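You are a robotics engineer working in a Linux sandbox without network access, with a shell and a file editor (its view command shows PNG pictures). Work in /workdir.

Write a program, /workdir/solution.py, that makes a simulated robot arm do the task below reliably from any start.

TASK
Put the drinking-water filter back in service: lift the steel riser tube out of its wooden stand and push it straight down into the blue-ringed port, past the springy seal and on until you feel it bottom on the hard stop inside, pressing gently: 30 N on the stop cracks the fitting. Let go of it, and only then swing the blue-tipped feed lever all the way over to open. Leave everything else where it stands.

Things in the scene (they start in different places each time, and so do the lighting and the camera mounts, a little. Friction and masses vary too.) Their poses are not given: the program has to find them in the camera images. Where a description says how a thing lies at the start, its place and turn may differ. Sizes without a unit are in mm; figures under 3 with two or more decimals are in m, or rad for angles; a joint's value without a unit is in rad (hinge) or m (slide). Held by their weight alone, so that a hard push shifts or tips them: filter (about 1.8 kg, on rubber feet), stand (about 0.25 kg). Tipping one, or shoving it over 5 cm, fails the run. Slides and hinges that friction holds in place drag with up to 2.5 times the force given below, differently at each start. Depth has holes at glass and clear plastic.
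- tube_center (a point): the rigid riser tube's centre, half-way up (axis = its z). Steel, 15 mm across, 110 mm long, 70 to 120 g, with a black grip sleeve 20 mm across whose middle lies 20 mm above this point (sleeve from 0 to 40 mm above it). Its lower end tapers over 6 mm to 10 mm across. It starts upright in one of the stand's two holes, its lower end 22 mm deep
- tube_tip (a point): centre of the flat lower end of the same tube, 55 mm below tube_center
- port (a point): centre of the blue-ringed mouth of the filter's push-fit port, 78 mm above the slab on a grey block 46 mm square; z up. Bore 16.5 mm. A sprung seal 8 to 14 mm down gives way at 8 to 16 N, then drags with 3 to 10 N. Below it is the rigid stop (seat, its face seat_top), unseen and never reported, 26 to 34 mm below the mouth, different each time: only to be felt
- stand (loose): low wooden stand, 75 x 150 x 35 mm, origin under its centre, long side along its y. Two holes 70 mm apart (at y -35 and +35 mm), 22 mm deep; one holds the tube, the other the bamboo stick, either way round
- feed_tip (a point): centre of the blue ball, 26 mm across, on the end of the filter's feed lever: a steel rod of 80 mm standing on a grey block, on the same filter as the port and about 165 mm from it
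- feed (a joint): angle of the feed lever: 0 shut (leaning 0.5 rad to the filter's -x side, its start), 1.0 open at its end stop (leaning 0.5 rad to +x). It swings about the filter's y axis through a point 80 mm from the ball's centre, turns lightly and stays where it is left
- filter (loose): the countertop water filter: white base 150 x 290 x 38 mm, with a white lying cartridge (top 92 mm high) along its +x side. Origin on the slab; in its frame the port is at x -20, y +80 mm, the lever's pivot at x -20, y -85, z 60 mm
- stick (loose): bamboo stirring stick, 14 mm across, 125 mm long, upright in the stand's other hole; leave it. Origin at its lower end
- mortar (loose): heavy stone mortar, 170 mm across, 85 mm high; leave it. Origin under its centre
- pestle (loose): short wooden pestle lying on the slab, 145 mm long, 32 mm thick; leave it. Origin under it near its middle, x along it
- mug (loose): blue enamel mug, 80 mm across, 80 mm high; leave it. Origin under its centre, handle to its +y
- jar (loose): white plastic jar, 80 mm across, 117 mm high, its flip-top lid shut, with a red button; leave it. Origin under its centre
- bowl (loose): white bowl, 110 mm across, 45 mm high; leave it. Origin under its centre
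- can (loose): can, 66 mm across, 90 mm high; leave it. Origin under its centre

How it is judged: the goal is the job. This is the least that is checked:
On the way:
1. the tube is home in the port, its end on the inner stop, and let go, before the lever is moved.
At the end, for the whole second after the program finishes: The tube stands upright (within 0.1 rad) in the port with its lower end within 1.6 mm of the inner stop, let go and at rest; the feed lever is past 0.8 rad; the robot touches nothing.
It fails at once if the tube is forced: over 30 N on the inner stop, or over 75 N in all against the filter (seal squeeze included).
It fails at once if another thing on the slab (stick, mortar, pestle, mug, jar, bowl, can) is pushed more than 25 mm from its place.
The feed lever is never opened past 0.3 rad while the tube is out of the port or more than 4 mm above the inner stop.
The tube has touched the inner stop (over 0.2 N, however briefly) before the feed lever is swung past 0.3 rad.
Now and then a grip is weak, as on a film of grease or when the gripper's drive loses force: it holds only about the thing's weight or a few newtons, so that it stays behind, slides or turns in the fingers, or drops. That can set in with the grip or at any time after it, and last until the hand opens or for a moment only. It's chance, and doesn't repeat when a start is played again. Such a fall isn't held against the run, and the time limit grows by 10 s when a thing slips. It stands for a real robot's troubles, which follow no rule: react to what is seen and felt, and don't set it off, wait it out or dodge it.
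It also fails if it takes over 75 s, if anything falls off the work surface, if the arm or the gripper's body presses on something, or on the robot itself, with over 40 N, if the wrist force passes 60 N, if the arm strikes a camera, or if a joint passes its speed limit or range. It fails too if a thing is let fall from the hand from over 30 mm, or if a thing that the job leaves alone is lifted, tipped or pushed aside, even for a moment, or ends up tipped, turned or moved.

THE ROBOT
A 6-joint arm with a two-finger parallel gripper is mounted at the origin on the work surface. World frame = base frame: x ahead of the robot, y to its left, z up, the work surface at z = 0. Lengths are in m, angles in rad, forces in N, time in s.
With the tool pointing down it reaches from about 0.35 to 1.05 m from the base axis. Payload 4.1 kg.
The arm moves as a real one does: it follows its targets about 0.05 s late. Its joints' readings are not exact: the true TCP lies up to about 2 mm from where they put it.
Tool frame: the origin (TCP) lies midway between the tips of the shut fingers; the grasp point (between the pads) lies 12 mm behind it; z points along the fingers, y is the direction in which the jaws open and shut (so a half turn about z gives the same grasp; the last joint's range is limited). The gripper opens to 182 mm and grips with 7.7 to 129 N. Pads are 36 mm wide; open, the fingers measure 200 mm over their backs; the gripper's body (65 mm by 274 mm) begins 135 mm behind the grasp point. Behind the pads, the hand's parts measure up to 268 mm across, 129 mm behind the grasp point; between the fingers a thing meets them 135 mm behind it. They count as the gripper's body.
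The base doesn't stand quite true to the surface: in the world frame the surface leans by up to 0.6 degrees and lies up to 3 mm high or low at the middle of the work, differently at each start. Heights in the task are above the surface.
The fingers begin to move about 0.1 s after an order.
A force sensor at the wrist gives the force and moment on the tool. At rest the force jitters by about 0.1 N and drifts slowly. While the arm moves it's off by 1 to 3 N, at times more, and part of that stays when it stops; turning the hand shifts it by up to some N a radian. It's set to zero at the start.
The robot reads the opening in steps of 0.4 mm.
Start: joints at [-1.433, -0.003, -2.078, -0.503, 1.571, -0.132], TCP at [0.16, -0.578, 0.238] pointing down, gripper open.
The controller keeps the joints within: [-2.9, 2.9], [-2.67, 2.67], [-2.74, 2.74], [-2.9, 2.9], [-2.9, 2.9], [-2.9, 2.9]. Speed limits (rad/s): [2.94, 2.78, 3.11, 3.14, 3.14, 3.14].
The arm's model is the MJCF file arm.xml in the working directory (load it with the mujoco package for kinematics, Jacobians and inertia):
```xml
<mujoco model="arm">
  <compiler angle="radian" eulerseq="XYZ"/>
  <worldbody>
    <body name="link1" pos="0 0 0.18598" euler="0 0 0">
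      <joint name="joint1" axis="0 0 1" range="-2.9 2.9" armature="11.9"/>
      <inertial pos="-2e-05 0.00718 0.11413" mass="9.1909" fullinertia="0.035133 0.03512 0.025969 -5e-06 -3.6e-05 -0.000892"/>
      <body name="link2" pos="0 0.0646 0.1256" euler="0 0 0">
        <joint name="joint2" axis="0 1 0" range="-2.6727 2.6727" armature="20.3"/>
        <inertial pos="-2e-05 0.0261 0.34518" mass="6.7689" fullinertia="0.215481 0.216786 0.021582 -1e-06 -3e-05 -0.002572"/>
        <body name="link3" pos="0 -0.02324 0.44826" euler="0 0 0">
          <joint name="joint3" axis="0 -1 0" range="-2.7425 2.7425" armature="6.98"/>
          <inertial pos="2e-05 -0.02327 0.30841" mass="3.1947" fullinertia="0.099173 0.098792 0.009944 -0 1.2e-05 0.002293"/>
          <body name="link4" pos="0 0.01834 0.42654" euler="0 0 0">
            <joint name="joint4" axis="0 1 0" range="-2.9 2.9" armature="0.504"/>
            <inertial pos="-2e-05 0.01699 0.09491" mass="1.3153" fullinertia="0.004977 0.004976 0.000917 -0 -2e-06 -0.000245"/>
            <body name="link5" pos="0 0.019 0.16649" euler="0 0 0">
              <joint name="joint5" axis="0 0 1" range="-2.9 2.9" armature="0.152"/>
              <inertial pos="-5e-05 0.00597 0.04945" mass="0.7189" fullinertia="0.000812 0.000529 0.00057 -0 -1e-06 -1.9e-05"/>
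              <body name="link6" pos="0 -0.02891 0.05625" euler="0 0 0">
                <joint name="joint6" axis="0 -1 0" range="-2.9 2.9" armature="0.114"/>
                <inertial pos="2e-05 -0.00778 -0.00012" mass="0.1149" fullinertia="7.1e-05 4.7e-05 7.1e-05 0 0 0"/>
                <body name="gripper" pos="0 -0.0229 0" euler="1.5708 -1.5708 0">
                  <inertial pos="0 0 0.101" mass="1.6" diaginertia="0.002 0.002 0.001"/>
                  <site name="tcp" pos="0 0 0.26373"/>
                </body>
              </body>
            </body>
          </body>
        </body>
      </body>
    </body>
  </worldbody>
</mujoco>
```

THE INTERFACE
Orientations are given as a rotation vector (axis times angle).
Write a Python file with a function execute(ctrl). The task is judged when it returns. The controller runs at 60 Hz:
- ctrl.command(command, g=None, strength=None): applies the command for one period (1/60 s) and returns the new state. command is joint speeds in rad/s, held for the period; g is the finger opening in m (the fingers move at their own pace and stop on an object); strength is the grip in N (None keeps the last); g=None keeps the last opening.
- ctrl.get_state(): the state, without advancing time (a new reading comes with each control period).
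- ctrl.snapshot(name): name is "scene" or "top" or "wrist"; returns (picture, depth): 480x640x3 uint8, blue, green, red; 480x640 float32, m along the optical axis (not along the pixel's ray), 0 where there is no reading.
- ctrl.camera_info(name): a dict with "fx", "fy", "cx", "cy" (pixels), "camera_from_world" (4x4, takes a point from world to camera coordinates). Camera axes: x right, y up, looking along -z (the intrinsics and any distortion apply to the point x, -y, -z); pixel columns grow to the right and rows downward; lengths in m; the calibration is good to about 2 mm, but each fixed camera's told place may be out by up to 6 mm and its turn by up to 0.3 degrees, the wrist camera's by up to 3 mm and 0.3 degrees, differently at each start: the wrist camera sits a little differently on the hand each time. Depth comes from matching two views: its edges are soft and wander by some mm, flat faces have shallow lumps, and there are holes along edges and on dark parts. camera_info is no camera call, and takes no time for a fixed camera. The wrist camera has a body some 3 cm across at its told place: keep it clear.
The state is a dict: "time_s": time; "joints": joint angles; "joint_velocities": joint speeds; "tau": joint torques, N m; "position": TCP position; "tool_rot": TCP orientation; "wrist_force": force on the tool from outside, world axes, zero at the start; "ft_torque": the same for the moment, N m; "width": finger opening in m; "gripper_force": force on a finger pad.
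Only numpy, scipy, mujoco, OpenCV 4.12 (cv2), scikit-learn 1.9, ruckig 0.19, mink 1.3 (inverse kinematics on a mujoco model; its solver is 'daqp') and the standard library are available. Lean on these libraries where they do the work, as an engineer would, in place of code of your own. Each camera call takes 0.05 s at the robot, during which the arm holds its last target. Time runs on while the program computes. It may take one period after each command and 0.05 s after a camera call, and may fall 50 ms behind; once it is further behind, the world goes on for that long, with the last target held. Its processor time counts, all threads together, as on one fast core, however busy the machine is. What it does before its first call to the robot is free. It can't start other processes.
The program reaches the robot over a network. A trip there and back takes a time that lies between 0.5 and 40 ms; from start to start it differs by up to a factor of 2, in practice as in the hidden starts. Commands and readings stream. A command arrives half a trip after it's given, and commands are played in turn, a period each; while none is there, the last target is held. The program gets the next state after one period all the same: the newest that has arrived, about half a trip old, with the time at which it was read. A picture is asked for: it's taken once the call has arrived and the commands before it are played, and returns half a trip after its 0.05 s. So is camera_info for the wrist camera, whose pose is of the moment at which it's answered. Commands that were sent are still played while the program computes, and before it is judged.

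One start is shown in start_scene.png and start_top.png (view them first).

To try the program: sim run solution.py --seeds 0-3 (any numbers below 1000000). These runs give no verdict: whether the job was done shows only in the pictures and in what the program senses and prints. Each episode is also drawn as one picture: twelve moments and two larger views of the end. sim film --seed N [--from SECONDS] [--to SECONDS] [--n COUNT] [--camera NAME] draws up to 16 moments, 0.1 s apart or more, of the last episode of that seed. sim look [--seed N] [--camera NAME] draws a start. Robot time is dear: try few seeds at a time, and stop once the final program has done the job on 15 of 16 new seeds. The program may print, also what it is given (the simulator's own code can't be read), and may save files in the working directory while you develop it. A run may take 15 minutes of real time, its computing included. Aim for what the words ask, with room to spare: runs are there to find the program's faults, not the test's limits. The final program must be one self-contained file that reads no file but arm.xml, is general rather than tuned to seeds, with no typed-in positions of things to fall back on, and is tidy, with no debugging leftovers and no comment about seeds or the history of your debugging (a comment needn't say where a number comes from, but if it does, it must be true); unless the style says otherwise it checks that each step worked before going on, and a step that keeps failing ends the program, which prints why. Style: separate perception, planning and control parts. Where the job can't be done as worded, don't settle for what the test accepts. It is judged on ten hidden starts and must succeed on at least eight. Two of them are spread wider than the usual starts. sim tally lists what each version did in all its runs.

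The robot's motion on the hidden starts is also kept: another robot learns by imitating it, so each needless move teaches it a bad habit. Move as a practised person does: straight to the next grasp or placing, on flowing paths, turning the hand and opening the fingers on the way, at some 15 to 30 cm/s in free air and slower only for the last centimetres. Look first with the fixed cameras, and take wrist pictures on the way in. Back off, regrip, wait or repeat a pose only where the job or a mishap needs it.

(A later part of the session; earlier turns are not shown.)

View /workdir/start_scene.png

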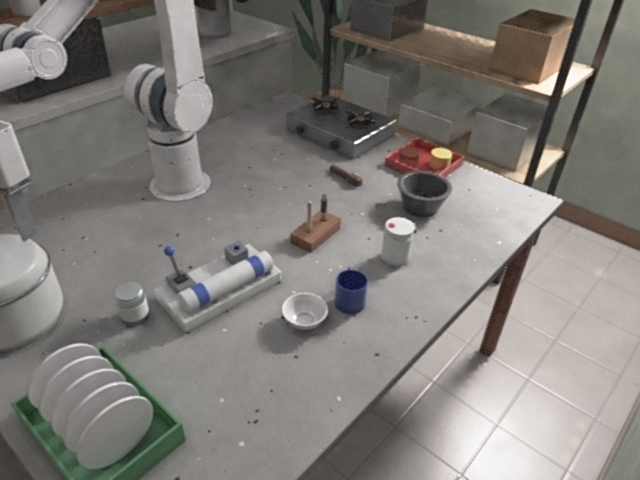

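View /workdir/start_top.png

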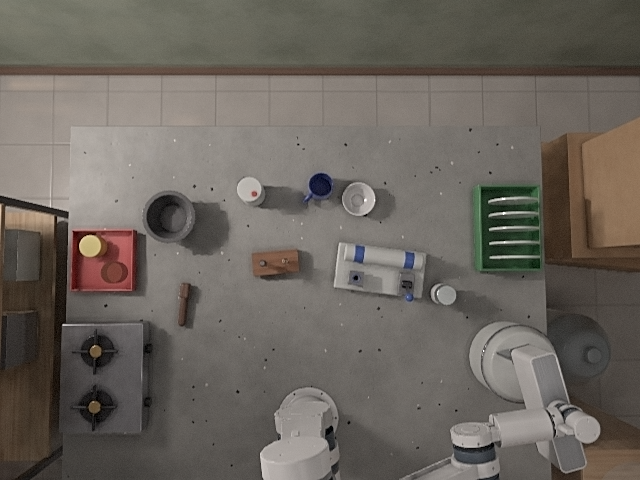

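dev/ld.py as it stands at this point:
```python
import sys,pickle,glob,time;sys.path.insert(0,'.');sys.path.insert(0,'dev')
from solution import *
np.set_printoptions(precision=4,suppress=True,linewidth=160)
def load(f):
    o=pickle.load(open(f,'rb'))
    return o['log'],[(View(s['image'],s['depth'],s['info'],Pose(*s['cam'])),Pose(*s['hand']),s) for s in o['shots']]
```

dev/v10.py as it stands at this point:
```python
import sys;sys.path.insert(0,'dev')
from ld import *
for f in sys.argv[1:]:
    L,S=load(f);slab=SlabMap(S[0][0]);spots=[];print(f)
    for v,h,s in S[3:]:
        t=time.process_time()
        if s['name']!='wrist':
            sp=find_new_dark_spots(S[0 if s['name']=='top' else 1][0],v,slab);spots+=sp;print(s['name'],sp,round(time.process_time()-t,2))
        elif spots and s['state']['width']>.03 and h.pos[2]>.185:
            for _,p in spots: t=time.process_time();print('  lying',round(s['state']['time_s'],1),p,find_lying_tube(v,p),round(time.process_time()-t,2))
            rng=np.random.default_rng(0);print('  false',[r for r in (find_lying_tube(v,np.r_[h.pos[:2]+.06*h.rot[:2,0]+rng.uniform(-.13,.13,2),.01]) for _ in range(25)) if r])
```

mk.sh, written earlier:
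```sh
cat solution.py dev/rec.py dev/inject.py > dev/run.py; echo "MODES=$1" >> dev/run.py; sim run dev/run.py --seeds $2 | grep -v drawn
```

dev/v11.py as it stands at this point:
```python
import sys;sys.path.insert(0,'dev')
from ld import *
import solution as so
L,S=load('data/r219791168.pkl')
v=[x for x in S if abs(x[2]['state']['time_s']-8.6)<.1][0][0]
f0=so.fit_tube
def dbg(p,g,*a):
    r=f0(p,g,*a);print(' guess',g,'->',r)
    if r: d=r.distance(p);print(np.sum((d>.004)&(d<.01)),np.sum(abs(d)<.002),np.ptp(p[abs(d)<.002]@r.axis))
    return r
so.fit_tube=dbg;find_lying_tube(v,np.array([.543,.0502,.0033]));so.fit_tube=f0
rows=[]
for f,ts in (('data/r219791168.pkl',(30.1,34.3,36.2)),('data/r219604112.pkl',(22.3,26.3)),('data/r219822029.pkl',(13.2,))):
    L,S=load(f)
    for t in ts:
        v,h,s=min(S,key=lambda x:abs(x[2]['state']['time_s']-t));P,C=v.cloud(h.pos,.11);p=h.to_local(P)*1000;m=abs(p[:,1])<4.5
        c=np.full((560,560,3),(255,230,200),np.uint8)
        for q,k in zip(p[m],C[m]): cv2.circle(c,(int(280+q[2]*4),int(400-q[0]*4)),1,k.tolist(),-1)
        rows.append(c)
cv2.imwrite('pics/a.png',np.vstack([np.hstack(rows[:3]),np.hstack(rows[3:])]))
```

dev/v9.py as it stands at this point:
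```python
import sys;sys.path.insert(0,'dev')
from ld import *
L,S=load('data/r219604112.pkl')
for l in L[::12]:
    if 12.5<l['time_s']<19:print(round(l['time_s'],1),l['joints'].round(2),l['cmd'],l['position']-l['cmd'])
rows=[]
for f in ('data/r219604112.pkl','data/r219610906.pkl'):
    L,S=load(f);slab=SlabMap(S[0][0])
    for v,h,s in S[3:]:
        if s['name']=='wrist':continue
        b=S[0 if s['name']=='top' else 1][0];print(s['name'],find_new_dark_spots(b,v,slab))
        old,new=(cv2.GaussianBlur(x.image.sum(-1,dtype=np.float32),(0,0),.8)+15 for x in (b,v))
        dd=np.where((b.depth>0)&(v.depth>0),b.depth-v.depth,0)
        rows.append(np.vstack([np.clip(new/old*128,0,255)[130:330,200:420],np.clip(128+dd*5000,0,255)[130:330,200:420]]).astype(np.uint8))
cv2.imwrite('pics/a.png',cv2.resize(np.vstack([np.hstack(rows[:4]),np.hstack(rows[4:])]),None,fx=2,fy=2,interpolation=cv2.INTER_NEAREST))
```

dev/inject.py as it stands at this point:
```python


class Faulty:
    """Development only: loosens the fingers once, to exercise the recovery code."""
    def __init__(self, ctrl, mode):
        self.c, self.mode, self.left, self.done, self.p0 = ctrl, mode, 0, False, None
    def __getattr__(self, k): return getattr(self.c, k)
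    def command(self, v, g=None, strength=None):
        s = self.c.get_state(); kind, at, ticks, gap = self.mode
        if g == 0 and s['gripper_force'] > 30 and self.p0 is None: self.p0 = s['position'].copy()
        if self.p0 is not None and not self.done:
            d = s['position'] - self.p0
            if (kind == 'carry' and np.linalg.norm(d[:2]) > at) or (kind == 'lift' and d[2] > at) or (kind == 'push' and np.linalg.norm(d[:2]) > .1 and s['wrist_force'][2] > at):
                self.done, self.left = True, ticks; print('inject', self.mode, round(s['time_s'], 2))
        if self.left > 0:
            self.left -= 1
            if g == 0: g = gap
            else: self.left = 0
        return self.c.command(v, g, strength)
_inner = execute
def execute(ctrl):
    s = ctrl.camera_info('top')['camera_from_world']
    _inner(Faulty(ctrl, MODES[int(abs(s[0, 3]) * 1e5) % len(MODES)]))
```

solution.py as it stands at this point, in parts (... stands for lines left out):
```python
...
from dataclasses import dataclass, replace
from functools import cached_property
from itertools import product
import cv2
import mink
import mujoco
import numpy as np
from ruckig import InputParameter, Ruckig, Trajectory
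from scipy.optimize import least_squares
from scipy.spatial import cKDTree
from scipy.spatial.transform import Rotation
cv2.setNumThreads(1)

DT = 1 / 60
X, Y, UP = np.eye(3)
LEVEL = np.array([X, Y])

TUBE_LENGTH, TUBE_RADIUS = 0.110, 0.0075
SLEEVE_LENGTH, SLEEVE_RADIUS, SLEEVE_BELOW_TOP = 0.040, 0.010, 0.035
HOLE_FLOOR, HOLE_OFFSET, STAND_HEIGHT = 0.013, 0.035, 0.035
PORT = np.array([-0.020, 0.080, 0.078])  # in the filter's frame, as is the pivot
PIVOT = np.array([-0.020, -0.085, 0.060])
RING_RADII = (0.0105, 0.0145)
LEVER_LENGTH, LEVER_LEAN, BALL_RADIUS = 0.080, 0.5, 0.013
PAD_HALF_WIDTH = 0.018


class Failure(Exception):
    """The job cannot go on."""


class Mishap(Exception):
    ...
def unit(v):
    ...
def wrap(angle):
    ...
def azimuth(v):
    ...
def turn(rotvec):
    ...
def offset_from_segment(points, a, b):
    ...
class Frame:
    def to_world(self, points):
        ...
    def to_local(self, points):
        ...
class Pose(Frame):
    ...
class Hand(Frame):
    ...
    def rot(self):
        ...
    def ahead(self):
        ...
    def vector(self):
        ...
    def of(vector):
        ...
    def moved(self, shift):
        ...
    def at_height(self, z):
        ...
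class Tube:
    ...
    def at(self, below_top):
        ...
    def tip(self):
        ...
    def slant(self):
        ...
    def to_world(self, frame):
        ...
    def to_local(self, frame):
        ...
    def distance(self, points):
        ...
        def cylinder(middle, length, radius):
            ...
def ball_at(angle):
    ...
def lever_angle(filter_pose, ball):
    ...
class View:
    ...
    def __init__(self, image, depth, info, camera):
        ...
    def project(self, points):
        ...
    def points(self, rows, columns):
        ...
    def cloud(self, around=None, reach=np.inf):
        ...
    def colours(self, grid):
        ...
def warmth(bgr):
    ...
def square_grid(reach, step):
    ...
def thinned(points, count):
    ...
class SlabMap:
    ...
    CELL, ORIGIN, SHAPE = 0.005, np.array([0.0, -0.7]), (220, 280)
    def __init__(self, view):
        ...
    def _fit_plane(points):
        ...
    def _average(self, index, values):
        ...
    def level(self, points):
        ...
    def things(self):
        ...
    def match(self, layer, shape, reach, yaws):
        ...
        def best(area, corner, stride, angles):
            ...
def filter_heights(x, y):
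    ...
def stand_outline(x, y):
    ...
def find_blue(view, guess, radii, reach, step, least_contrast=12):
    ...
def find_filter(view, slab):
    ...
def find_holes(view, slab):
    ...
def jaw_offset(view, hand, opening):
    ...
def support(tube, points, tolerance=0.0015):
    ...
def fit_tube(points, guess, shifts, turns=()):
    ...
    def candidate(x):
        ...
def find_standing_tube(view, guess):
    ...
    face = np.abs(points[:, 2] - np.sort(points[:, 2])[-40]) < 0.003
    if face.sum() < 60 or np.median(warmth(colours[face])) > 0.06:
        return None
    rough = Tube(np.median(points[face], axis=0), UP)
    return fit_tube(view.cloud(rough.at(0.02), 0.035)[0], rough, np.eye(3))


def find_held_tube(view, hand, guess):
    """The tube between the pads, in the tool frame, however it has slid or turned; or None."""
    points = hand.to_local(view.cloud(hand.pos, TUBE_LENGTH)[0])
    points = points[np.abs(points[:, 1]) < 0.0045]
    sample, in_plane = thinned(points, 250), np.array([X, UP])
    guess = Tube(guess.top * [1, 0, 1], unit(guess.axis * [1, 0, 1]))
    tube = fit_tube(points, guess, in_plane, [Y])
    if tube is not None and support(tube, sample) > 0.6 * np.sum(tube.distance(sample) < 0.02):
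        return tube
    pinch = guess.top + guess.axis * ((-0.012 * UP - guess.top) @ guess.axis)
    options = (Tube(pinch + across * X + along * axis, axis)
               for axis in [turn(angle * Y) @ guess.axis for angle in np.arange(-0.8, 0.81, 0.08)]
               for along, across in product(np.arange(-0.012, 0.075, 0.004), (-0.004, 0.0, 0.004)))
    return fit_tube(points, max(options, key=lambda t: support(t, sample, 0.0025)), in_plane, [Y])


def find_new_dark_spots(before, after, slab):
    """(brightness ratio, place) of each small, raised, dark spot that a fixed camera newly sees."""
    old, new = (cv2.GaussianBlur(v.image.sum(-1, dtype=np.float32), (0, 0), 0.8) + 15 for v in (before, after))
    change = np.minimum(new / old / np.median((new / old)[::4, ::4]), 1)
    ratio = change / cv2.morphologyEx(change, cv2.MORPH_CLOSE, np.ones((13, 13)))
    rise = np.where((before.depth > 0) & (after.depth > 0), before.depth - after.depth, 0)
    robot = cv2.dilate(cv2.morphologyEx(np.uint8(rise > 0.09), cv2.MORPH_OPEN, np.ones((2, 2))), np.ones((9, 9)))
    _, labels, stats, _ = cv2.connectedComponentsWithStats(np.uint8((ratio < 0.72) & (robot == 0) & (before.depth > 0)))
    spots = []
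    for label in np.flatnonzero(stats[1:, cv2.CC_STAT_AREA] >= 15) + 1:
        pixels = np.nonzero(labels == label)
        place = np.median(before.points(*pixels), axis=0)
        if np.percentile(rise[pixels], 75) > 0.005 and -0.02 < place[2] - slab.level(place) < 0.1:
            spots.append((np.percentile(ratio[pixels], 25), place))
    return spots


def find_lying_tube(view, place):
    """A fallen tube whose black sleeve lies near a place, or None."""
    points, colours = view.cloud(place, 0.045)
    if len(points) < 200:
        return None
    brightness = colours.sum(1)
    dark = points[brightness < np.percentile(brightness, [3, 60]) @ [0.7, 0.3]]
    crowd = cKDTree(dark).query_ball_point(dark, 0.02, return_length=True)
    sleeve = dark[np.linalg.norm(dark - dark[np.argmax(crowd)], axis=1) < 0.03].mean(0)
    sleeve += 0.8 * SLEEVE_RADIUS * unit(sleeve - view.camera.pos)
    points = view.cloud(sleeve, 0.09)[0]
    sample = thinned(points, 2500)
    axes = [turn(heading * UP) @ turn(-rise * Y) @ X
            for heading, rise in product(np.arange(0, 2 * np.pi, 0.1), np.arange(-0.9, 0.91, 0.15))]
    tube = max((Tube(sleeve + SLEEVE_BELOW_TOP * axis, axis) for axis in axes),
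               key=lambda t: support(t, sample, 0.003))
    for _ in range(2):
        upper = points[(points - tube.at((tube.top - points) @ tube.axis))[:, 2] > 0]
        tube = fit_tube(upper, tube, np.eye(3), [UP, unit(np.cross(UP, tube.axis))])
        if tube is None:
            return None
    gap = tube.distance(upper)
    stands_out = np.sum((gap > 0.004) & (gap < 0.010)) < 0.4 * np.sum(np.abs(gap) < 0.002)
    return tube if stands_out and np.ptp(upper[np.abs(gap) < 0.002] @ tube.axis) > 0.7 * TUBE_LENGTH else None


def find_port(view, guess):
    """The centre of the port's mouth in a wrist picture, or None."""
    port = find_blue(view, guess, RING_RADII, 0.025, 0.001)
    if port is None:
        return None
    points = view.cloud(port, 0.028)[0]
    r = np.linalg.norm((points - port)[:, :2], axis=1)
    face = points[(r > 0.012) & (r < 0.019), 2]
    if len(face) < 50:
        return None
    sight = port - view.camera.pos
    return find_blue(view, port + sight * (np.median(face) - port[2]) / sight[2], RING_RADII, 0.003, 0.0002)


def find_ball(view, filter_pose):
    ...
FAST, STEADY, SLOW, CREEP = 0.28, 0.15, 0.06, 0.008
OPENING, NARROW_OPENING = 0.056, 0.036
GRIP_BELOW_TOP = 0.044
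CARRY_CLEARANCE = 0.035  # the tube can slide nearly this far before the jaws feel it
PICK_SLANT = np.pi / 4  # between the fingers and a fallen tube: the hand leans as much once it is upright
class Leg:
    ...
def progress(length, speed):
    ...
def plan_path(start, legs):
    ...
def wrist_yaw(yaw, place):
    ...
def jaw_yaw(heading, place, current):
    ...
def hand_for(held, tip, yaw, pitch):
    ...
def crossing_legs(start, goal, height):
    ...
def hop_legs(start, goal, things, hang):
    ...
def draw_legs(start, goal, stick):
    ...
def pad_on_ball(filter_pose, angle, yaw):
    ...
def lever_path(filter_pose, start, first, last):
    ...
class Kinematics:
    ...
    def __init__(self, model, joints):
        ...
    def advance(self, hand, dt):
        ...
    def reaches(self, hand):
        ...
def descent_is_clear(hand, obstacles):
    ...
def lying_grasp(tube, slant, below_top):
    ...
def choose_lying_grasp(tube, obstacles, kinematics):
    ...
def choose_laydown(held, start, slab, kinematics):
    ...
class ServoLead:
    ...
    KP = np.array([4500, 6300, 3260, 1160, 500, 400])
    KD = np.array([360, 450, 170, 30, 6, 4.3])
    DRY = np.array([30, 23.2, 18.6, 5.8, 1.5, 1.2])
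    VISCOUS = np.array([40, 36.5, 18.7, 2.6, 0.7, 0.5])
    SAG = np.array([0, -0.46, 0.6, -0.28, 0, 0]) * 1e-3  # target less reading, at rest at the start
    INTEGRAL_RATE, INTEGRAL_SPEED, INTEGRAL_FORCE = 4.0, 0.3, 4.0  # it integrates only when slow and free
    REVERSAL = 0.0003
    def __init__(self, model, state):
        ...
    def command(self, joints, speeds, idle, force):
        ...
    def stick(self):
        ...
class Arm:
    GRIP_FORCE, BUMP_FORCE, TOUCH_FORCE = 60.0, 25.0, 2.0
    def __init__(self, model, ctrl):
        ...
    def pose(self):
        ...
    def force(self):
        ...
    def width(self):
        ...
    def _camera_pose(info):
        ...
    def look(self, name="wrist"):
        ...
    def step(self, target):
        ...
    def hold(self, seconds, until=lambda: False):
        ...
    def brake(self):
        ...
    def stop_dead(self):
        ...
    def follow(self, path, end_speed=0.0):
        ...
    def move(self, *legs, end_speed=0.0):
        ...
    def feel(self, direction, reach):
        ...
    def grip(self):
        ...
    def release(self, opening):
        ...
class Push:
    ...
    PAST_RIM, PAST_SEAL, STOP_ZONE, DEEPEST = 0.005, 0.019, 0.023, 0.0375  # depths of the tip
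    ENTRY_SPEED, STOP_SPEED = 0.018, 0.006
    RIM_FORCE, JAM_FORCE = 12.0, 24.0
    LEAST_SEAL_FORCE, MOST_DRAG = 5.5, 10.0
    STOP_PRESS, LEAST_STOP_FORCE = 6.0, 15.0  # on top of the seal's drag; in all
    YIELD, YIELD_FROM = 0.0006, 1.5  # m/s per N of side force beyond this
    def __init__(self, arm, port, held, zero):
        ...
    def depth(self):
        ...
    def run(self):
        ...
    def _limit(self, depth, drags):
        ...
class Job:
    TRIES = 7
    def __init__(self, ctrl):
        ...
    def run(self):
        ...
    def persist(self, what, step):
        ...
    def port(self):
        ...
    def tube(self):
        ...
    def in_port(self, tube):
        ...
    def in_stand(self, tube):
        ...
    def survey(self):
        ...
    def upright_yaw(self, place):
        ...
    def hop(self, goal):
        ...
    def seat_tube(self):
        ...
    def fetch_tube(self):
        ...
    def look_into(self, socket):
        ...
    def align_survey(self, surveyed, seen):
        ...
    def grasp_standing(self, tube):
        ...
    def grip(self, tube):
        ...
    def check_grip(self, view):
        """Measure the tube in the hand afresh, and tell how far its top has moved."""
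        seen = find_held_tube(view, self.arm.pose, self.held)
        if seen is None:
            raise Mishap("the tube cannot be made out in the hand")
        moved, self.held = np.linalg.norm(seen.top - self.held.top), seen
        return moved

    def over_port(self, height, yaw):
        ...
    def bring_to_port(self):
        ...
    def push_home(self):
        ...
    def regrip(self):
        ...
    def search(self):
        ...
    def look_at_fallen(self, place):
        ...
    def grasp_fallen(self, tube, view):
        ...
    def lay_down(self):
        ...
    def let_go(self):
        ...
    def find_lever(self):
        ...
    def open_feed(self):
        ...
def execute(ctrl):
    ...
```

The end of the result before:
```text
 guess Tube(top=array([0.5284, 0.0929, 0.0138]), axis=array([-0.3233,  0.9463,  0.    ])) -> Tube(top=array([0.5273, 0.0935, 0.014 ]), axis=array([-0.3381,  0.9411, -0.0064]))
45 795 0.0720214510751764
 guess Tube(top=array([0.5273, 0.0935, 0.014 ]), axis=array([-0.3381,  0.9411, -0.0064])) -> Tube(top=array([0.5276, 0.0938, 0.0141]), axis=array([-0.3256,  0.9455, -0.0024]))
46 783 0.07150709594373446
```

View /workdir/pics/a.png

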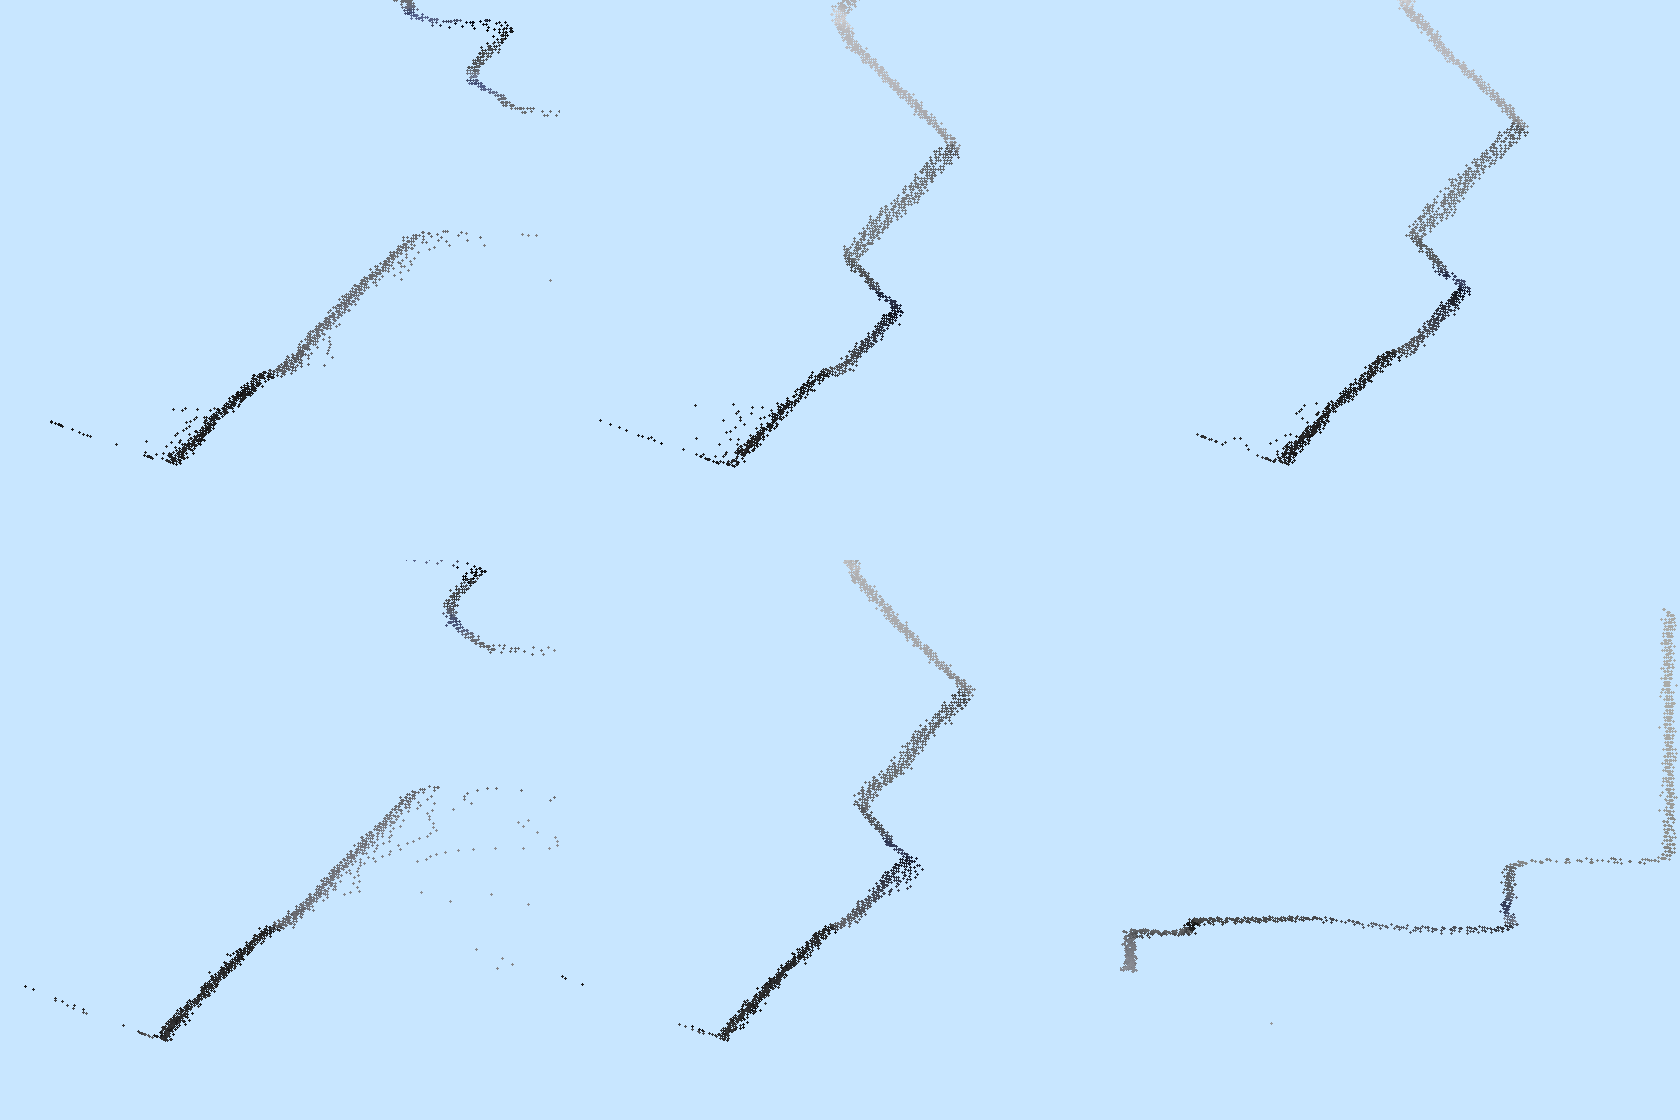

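```bash
cd /workdir; python - <<'E'
s=open('solution.py').read()
a=s.index("def find_held_tube");b=s.index("def find_new_dark_spots")
s=s[:a]+'''def slide_to_sleeve_edge(view, tube):
    """A tube seen from the side, slid along its axis to where black sleeve turns to steel."""
    sight = view.camera.pos - tube.at(SLEEVE_END)
    facing = unit(sight - (sight @ tube.axis) * tube.axis)
    step, before, after = 0.0005, 28, 14
    stations = SLEEVE_END + np.arange(-0.05, 0.05, step)
    brightness = np.log(view.colours(tube.at(stations) + 0.5 * (SLEEVE_RADIUS + TUBE_RADIUS) * facing).sum(1) + 30)
    rise = np.correlate(brightness, np.r_[np.full(before, -1 / before), np.full(after, 1 / after)])
    return Tube(tube.at(stations[np.argmax(rise) + before] - SLEEVE_END), tube.axis)


def find_held_tube(view, hand, guess, floor):
    """The tube between the pads, in the tool frame, however it has slid or turned; or None."""
    points = view.cloud(hand.pos, TUBE_LENGTH)[0]
    points = hand.to_local(points[points[:, 2] > floor])
    points = points[np.abs(points[:, 1]) < 0.0045]
    sample, in_plane = thinned(points, 250), np.array([X, UP])
    guess = Tube(guess.top * [1, 0, 1], unit(guess.axis * [1, 0, 1]))
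    tube = fit_tube(points, guess, in_plane, [Y])
    if tube is None or support(tube, sample) < 0.6 * np.sum(tube.distance(sample) < 0.02):
        pinch = guess.at((guess.top + 0.012 * UP) @ guess.axis)
        options = (Tube(pinch + across * np.cross(Y, axis) + along * axis, axis)
                   for axis in [turn(angle * Y) @ guess.axis for angle in np.arange(-0.8, 0.81, 0.08)]
                   for along, across in product(np.arange(-0.012, 0.075, 0.004), (-0.004, 0.0, 0.004)))
        tube = fit_tube(points, max(options, key=lambda t: support(t, sample, 0.0025)), in_plane, [Y])
    if tube is None or abs(tube.slant) < 0.4:
        return tube
    tube = slide_to_sleeve_edge(view, tube.to_world(hand)).to_local(hand)
    return fit_tube(points, tube, np.cross(Y, tube.axis)[None], [Y])


'''+s[b:]
s=s.replace("PAD_HALF_WIDTH = 0.018\n","PAD_HALF_WIDTH = 0.018\n").replace("SLEEVE_BELOW_TOP = 0.040, 0.010, 0.035\n","SLEEVE_BELOW_TOP = 0.040, 0.010, 0.035\nSLEEVE_END = SLEEVE_BELOW_TOP + SLEEVE_LENGTH / 2\n")
a=s.index("    tube = max((Tube(sleeve +");b=s.index("def find_port")
s=s[:a]+'''    axis = max(axes, key=lambda a: support(Tube(sleeve + SLEEVE_BELOW_TOP * a, a), sample, 0.003))
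    upper = points[(points - sleeve - np.outer((points - sleeve) @ axis, axis))[:, 2] > -0.001]
    fits = [fit_tube(upper, Tube(sleeve + SLEEVE_BELOW_TOP * way, way), np.eye(3), [UP, unit(np.cross(UP, axis))])
            for way in (axis, -axis)]
    tube = max(filter(None, fits), key=lambda t: support(t, upper), default=None)
    if tube is None:
        return None
    gap = tube.distance(upper)
    stands_out = np.sum((gap > 0.004) & (gap < 0.010)) < 0.4 * np.sum(np.abs(gap) < 0.002)
    return tube if stands_out and np.ptp(upper[np.abs(gap) < 0.002] @ tube.axis) > 0.7 * TUBE_LENGTH else None


'''+s[b:]
s=s.replace('''        """Measure the tube in the hand afresh, and tell how far its top has moved."""
        seen = find_held_tube(view, self.arm.pose, self.held)
''','''        """Measure the tube in the hand afresh, and tell how far it has slid."""
        hand = self.arm.pose
        floor = self.port[2] if np.linalg.norm((self.port - hand.pos)[:2]) < 0.07 else self.slab.level(hand.pos)
        seen = find_held_tube(view, hand, self.held, floor + 0.005)
''').replace('''        moved, self.held = np.linalg.norm(seen.top - self.held.top), seen
        return moved
''','''        slid, self.held = abs((seen.top - self.held.top) @ seen.axis), seen
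        return slid
''')
open('solution.py','w').write(s)
E
cat > dev/v12.py <<'E'
import sys;sys.path.insert(0,'dev')
from ld import *
for f,ts in (('data/r219791168.pkl',(30.1,34.3,34.5,34.6,34.7,34.9,35.8,36.2)),('data/r219604112.pkl',(22.3,26.3)),('data/r219610906.pkl',(26.3,30.7)),('data/r219822029.pkl',(8,13.2,14,16.2))):
    L,S=load(f);print(f)
    for t in ts:
        v,h,s=min(S,key=lambda x:abs(x[2]['state']['time_s']-t))
        ax=UP@h.rot;g=Tube(ax*.05,ax) if abs(ax[0])>.3 else Tube(-.044*UP,-UP)
        for gg in (g,Tube(g.at(.012),unit(g.axis+.15*np.cross(Y,g.axis)))):
            t0=time.process_time();r=find_held_tube(v,h,gg,.087);print(t,r and (r.at(.055)*1000,r.tip*1000,round(r.slant,3)),round(time.process_time()-t0,2))
E
OMP_NUM_THREADS=1 python dev/v12.py; OMP_NUM_THREADS=1 python dev/v10.py data/r219791168.pkl data/r2196*.pkl | grep -E "Tube|false|8.6"
```

```text
data/r219791168.pkl
30.1 (array([1.0327, 0.    , 3.6298]), array([39.7953,  0.    , 42.6485]), np.float64(0.782)) 0.03
30.1 (array([ 0.0256, -0.    ,  2.6321]), array([38.8288, -0.    , 41.6105]), np.float64(0.783)) 0.1
34.3 (array([1.2918, 0.    , 3.6919]), array([40.2505,  0.    , 42.5148]), np.float64(0.787)) 0.02
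34.3 (array([ 0.2242, -0.    ,  2.5875]), array([39.1764, -0.    , 41.417 ]), np.float64(0.787)) 0.11
34.5 (array([ 0.8872, -0.    ,  3.7152]), array([39.5359, -0.    , 42.8468]), np.float64(0.779)) 0.02
34.5 (array([-0.1659,  0.    ,  2.6132]), array([38.4784,  0.    , 41.7491]), np.float64(0.779)) 0.11
34.6 (array([ 1.1039, -0.    ,  3.8951]), array([39.7398, -0.    , 43.0393]), np.float64(0.779)) 0.02
34.6 (array([-0.0261, -0.    ,  2.6887]), array([38.6174, -0.    , 41.8255]), np.float64(0.779)) 0.11
34.7 (array([ 1.1918, -0.    ,  3.9113]), array([40.1836, -0.    , 42.701 ]), np.float64(0.788)) 0.02
34.7 (array([0.8217, 0.    , 3.5221]), array([39.8142,  0.    , 42.3109]), np.float64(0.788)) 0.03
34.9 (array([1.0538, 0.    , 3.9377]), array([39.616 ,  0.    , 43.1545]), np.float64(0.777)) 0.02
34.9 (array([-0.2311, -0.    ,  2.5396]), array([38.3913, -0.    , 41.6971]), np.float64(0.779)) 0.11
35.8 (array([6.1839, 0.    , 5.6029]), array([44.9103,  0.    , 44.6575]), np.float64(0.781)) 0.02
35.8 (array([5.9647, 0.    , 5.3843]), array([44.695 ,  0.    , 44.4351]), np.float64(0.781)) 0.02
36.2 (array([ 5.8139, -0.    ,  5.0293]), array([44.768 , -0.    , 43.8569]), np.float64(0.787)) 0.02
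36.2 (array([ 5.8296, -0.    ,  5.0537]), array([44.7743, -0.    , 43.8906]), np.float64(0.787)) 0.02
data/r219604112.pkl
22.3 (array([2.7054, 0.    , 5.3911]), array([41.7799,  0.    , 44.0975]), np.float64(0.79)) 0.02
22.3 (array([1.7342, 0.    , 4.4115]), array([40.8526,  0.    , 43.0736]), np.float64(0.791)) 0.09
26.3 (array([ 2.518 , -0.    ,  5.0339]), array([41.8443, -0.    , 43.4844]), np.float64(0.797)) 0.02
26.3 (array([ 1.5007, -0.    ,  3.9844]), array([40.8767, -0.    , 42.3841]), np.float64(0.798)) 0.1
data/r219610906.pkl
26.3 (array([7.7716, 0.    , 5.9103]), array([53.6336,  0.    , 36.2694]), np.float64(0.986)) 0.02
26.3 (array([ 7.5775, -0.    ,  5.7849]), array([53.4386,  0.    , 36.1453]), np.float64(0.986)) 0.1
30.7 (array([7.6095, 0.    , 5.6967]), array([53.7436,  0.    , 35.6408]), np.float64(0.995)) 0.02
30.7 (array([7.3583, 0.    , 5.526 ]), array([53.4961,  0.    , 35.4645]), np.float64(0.995)) 0.03
data/r219822029.pkl
8 (array([ 0.3933,  0.    , 10.2597]), array([ 1.2142,  0.    , 65.2536]), np.float64(0.015)) 0.02
8 (array([ 0.3904,  0.    , 10.2561]), array([ 1.2235,  0.    , 65.2498]), np.float64(0.015)) 0.1
13.2 (array([  0.6036,   0.    , -12.3964]), array([ 1.3426,  0.    , 42.5987]), np.float64(0.013)) 0.1
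13.2 (array([  0.6034,   0.    , -12.3963]), array([ 1.3423,  0.    , 42.5987]), np.float64(0.013)) 0.1
14 (array([-0.5632,  0.    , 10.6814]), array([-0.5564,  0.    , 65.6814]), np.float64(0.0)) 0.02
14 (array([-0.5657,  0.    , 10.6693]), array([-0.537 ,  0.    , 65.6693]), np.float64(0.001)) 0.1
16.2 (array([-0.0979,  0.    , 10.5786]), array([ 0.4373,  0.    , 65.576 ]), np.float64(0.01)) 0.02
16.2 (array([-0.0971,  0.    , 10.5778]), array([ 0.4395,  0.    , 65.5751]), np.float64(0.01)) 0.11
top [(np.float32(0.488967), array([0.543 , 0.0502, 0.0033])), (np.float32(0.7025055), array([ 0.5433, -0.6822,  0.0048])), (np.float32(0.7016766), array([ 0.494 , -0.5586,  0.0283]))] 0.03
  lying 8.6 [0.543  0.0502 0.0033] Tube(top=array([0.5514, 0.0265, 0.0144]), axis=array([ 0.3386, -0.9409,  0.0059])) 0.13
  lying 8.6 [ 0.5433 -0.6822  0.0048] None 0.0
  lying 8.6 [ 0.494  -0.5586  0.0283] None 0.0
  lying 8.6 [0.5444 0.0572 0.0081] Tube(top=array([0.5516, 0.0266, 0.0144]), axis=array([ 0.346 , -0.9382,  0.0053])) 0.14
  false []
  false []
  lying 21.6 [0.543  0.0502 0.0033] Tube(top=array([0.5512, 0.0268, 0.0142]), axis=array([ 0.333 , -0.9429,  0.0002])) 0.16
  lying 21.6 [0.5444 0.0572 0.0081] Tube(top=array([0.5509, 0.0268, 0.0144]), axis=array([ 0.325 , -0.9457,  0.0034])) 0.16
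  lying 21.6 [0.5426 0.0573 0.0057] Tube(top=array([0.5509, 0.0268, 0.0144]), axis=array([ 0.325 , -0.9457,  0.0034])) 0.17
  lying 21.6 [0.5447 0.0551 0.008 ] Tube(top=array([0.5509, 0.0268, 0.0144]), axis=array([ 0.325 , -0.9457,  0.0034])) 0.16
  lying 21.6 [0.5427 0.0573 0.0057] Tube(top=array([0.5509, 0.0268, 0.0144]), axis=array([ 0.325 , -0.9457,  0.0034])) 0.18
  lying 21.6 [0.5437 0.0572 0.008 ] Tube(top=array([0.5509, 0.0268, 0.0144]), axis=array([ 0.325 , -0.9457,  0.0034])) 0.15
  lying 21.6 [0.5424 0.0573 0.0057] Tube(top=array([0.5509, 0.0268, 0.0144]), axis=array([ 0.325 , -0.9457,  0.0034])) 0.15
  lying 21.6 [0.5444 0.0562 0.0082] Tube(top=array([0.5509, 0.0268, 0.0144]), axis=array([ 0.325 , -0.9457,  0.0034])) 0.14
  false []
  lying 12.7 [0.4371 0.1245 0.0004] Tube(top=array([0.4632, 0.0714, 0.0153]), axis=array([ 0.3646, -0.9311,  0.0074])) 0.15
  lying 12.7 [0.4541 0.1077 0.0007] Tube(top=array([0.4633, 0.0712, 0.0152]), axis=array([ 0.3661, -0.9306,  0.0068])) 0.17
  lying 12.7 [0.437  0.1244 0.0002] Tube(top=array([0.4632, 0.0714, 0.0153]), axis=array([ 0.365 , -0.931 ,  0.0075])) 0.17
  false [Tube(top=array([0.4634, 0.0699, 0.0148]), axis=array([ 0.3559, -0.9345, -0.0038]))]
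  false []
  lying 16.1 [0.5377 0.1068 0.0043] Tube(top=array([0.5718, 0.0581, 0.011 ]), axis=array([ 0.5834, -0.8122,  0.0039])) 0.16
  lying 16.1 [0.5544 0.0883 0.0027] Tube(top=array([0.5717, 0.058 , 0.0109]), axis=array([ 0.5844, -0.8114,  0.0031])) 0.15
  false []
```

```bash
cd /workdir; python - <<'E'
s=open('solution.py').read()
s=s.replace("0.5 * (SLEEVE_RADIUS + TUBE_RADIUS) * facing","SLEEVE_RADIUS * facing")
s=s.replace('''    if tube is None or abs(tube.slant) < 0.4:
        return tube
    tube = slide_to_sleeve_edge(view, tube.to_world(hand)).to_local(hand)
    return fit_tube(points, tube, np.cross(Y, tube.axis)[None], [Y])
''','''    for _ in range(2):
        if tube is not None and abs(tube.slant) > 0.4:  # the top is hidden, and depth says little about a slide
            tube = slide_to_sleeve_edge(view, tube.to_world(hand)).to_local(hand)
            tube = fit_tube(points, tube, np.cross(Y, tube.axis)[None], [Y])
    return tube
''')
open('solution.py','w').write(s)
s=open('dev/inject.py').read()
s=s.replace("(kind == 'lift'","(kind == 'near' and np.linalg.norm((s['position'] - JOB[0].port)[:2]) < at) or (kind == 'lift'")
s+='''
JOB=[];_ji=Job.__init__
def _init(self,c): _ji(self,c);JOB[:]=[self]
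Job.__init__=_init
_cg=choose_lying_grasp;FORCE=[]
def choose_lying_grasp(tube,obs,kin):
    h=_cg(tube,obs,kin)
    if FORCE and h is not None:
        FORCE.pop();h=lying_grasp(tube,np.arccos(tube.axis[2]),.04)
    print('lying',np.round(tube.top,3),np.round(tube.axis,2),'grasp',h and np.round(h.vector,3))
    return h
'''
open('dev/inject.py','w').write(s)
E
sh dev/mk.sh "[('carry',.06,14,.03)];FORCE=[1]" 9; sh dev/mk.sh "[('near',.09,14,.03)]" 10-11;
```

```text
seed 9: stopped at 62.57 s: the program stopped with an error, or used up its computing time (62.57 s, 1.67 s of it while the program computed)
  peaks (forces smoothed over 0.04 s; joint_speed as a share of its limit): {'wrist_N': 32.88, 'joint_speed': 0.48}
  printed:
    Traceback (most recent call last):
      File "/workdir/dev/run.py", line 1163, in execute
        _inner(Faulty(ctrl, MODES[int(abs(s[0, 3]) * 1e5) % len(MODES)]))
        ~~~~~~^^^^^^^^^^^^^^^^^^^^^^^^^^^^^^^^^^^^^^^^^^^^^^^^^^^^^^^^^^^
      File "/workdir/dev/run.py", line 1140, in execute
        pickle.dump(dict(log=log, shots=shots), open(name, 'wb'))
        ~~~~~~~~~~~^^^^^^^^^^^^^^^^^^^^^^^^^^^^^^^^^^^^^^^^^^^^^^
    OSError: [Errno 27] File too large
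    inject ('carry', 0.06, 14, 0.03) 6.67
    7.5 s: the tube slipped in the fingers
    21.1 s: the tube is nowhere to be seen
    32.8 s: the tube is nowhere to be seen
    lying [0.703 0.034 0.01 ] [ 0.39 -0.92  0.01] grasp [0.688 0.07  0.    1.966 0.   ]
    45.5 s: the hand bumped into something
    lying [0.701 0.033 0.01 ] [ 0.35 -0.94  0.02] grasp [ 6.870e-01  7.100e-02 -1.000e-03  1.932e+00  0.000e+00]
    51.5 s: the hand bumped into something
    lying [0.703 0.035 0.01 ] [ 0.41 -0.91  0.  ] grasp [ 0.687  0.072 -0.     1.99   0.   ]
    57.5 s: the hand bumped into something
    lying [0.702 0.035 0.01 ] [ 0.39 -0.92  0.01] grasp [ 6.870e-01  7.200e-02 -1.000e-03  1.967e+00  0.000e+00]
    62.6 s: the hand bumped into something
    Stopped: could not seat the tube in 7 tries
    saved /workdir/data/r220034269.pkl
1 run
seed 10: ran (10.86 s, 0.3 s of it while the program computed)
  peaks (forces smoothed over 0.04 s; joint_speed as a share of its limit): {'wrist_N': 1.91, 'joint_speed': 0.26}
  printed:
    inject ('near', 0.09, 14, 0.03) 6.03
    6.7 s: the tube slipped in the fingers
    lying [ 0.687 -0.008  0.047] [ 0.97 -0.23 -0.04] grasp None
    Stopped: the tube has fallen where the hand cannot get at it
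    saved /workdir/data/r220053314.pkl
seed 11: stopped at 88.84 s: the program stopped with an error, or used up its computing time (88.84 s, 1.62 s of it while the program computed)
  peaks (forces smoothed over 0.04 s; joint_speed as a share of its limit): {'wrist_N': 4.21, 'joint_speed': 0.47}
  printed:
    Traceback (most recent call last):
      File "/workdir/dev/run.py", line 1163, in execute
        _inner(Faulty(ctrl, MODES[int(abs(s[0, 3]) * 1e5) % len(MODES)]))
        ~~~~~~^^^^^^^^^^^^^^^^^^^^^^^^^^^^^^^^^^^^^^^^^^^^^^^^^^^^^^^^^^^
      File "/workdir/dev/run.py", line 1140, in execute
        pickle.dump(dict(log=log, shots=shots), open(name, 'wb'))
        ~~~~~~~~~~~^^^^^^^^^^^^^^^^^^^^^^^^^^^^^^^^^^^^^^^^^^^^^^
    OSError: [Errno 27] File too large
    inject ('near', 0.09, 14, 0.03) 8.22
    8.7 s: the tube cannot be made out in the hand
    14.4 s: the fingers did not close on the tube
    lying [ 0.571 -0.189  0.045] [-0.32 -0.95  0.01] grasp [ 0.599 -0.109  0.034  1.244  0.   ]
    36.7 s: the tube is nowhere to be seen
    47.2 s: the tube is nowhere to be seen
    61.2 s: the tube is nowhere to be seen
    75.0 s: the tube is nowhere to be seen
    88.8 s: the tube is nowhere to be seen
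    Stopped: could not seat the tube in 7 tries
    saved /workdir/data/r220155966.pkl
2 run
```

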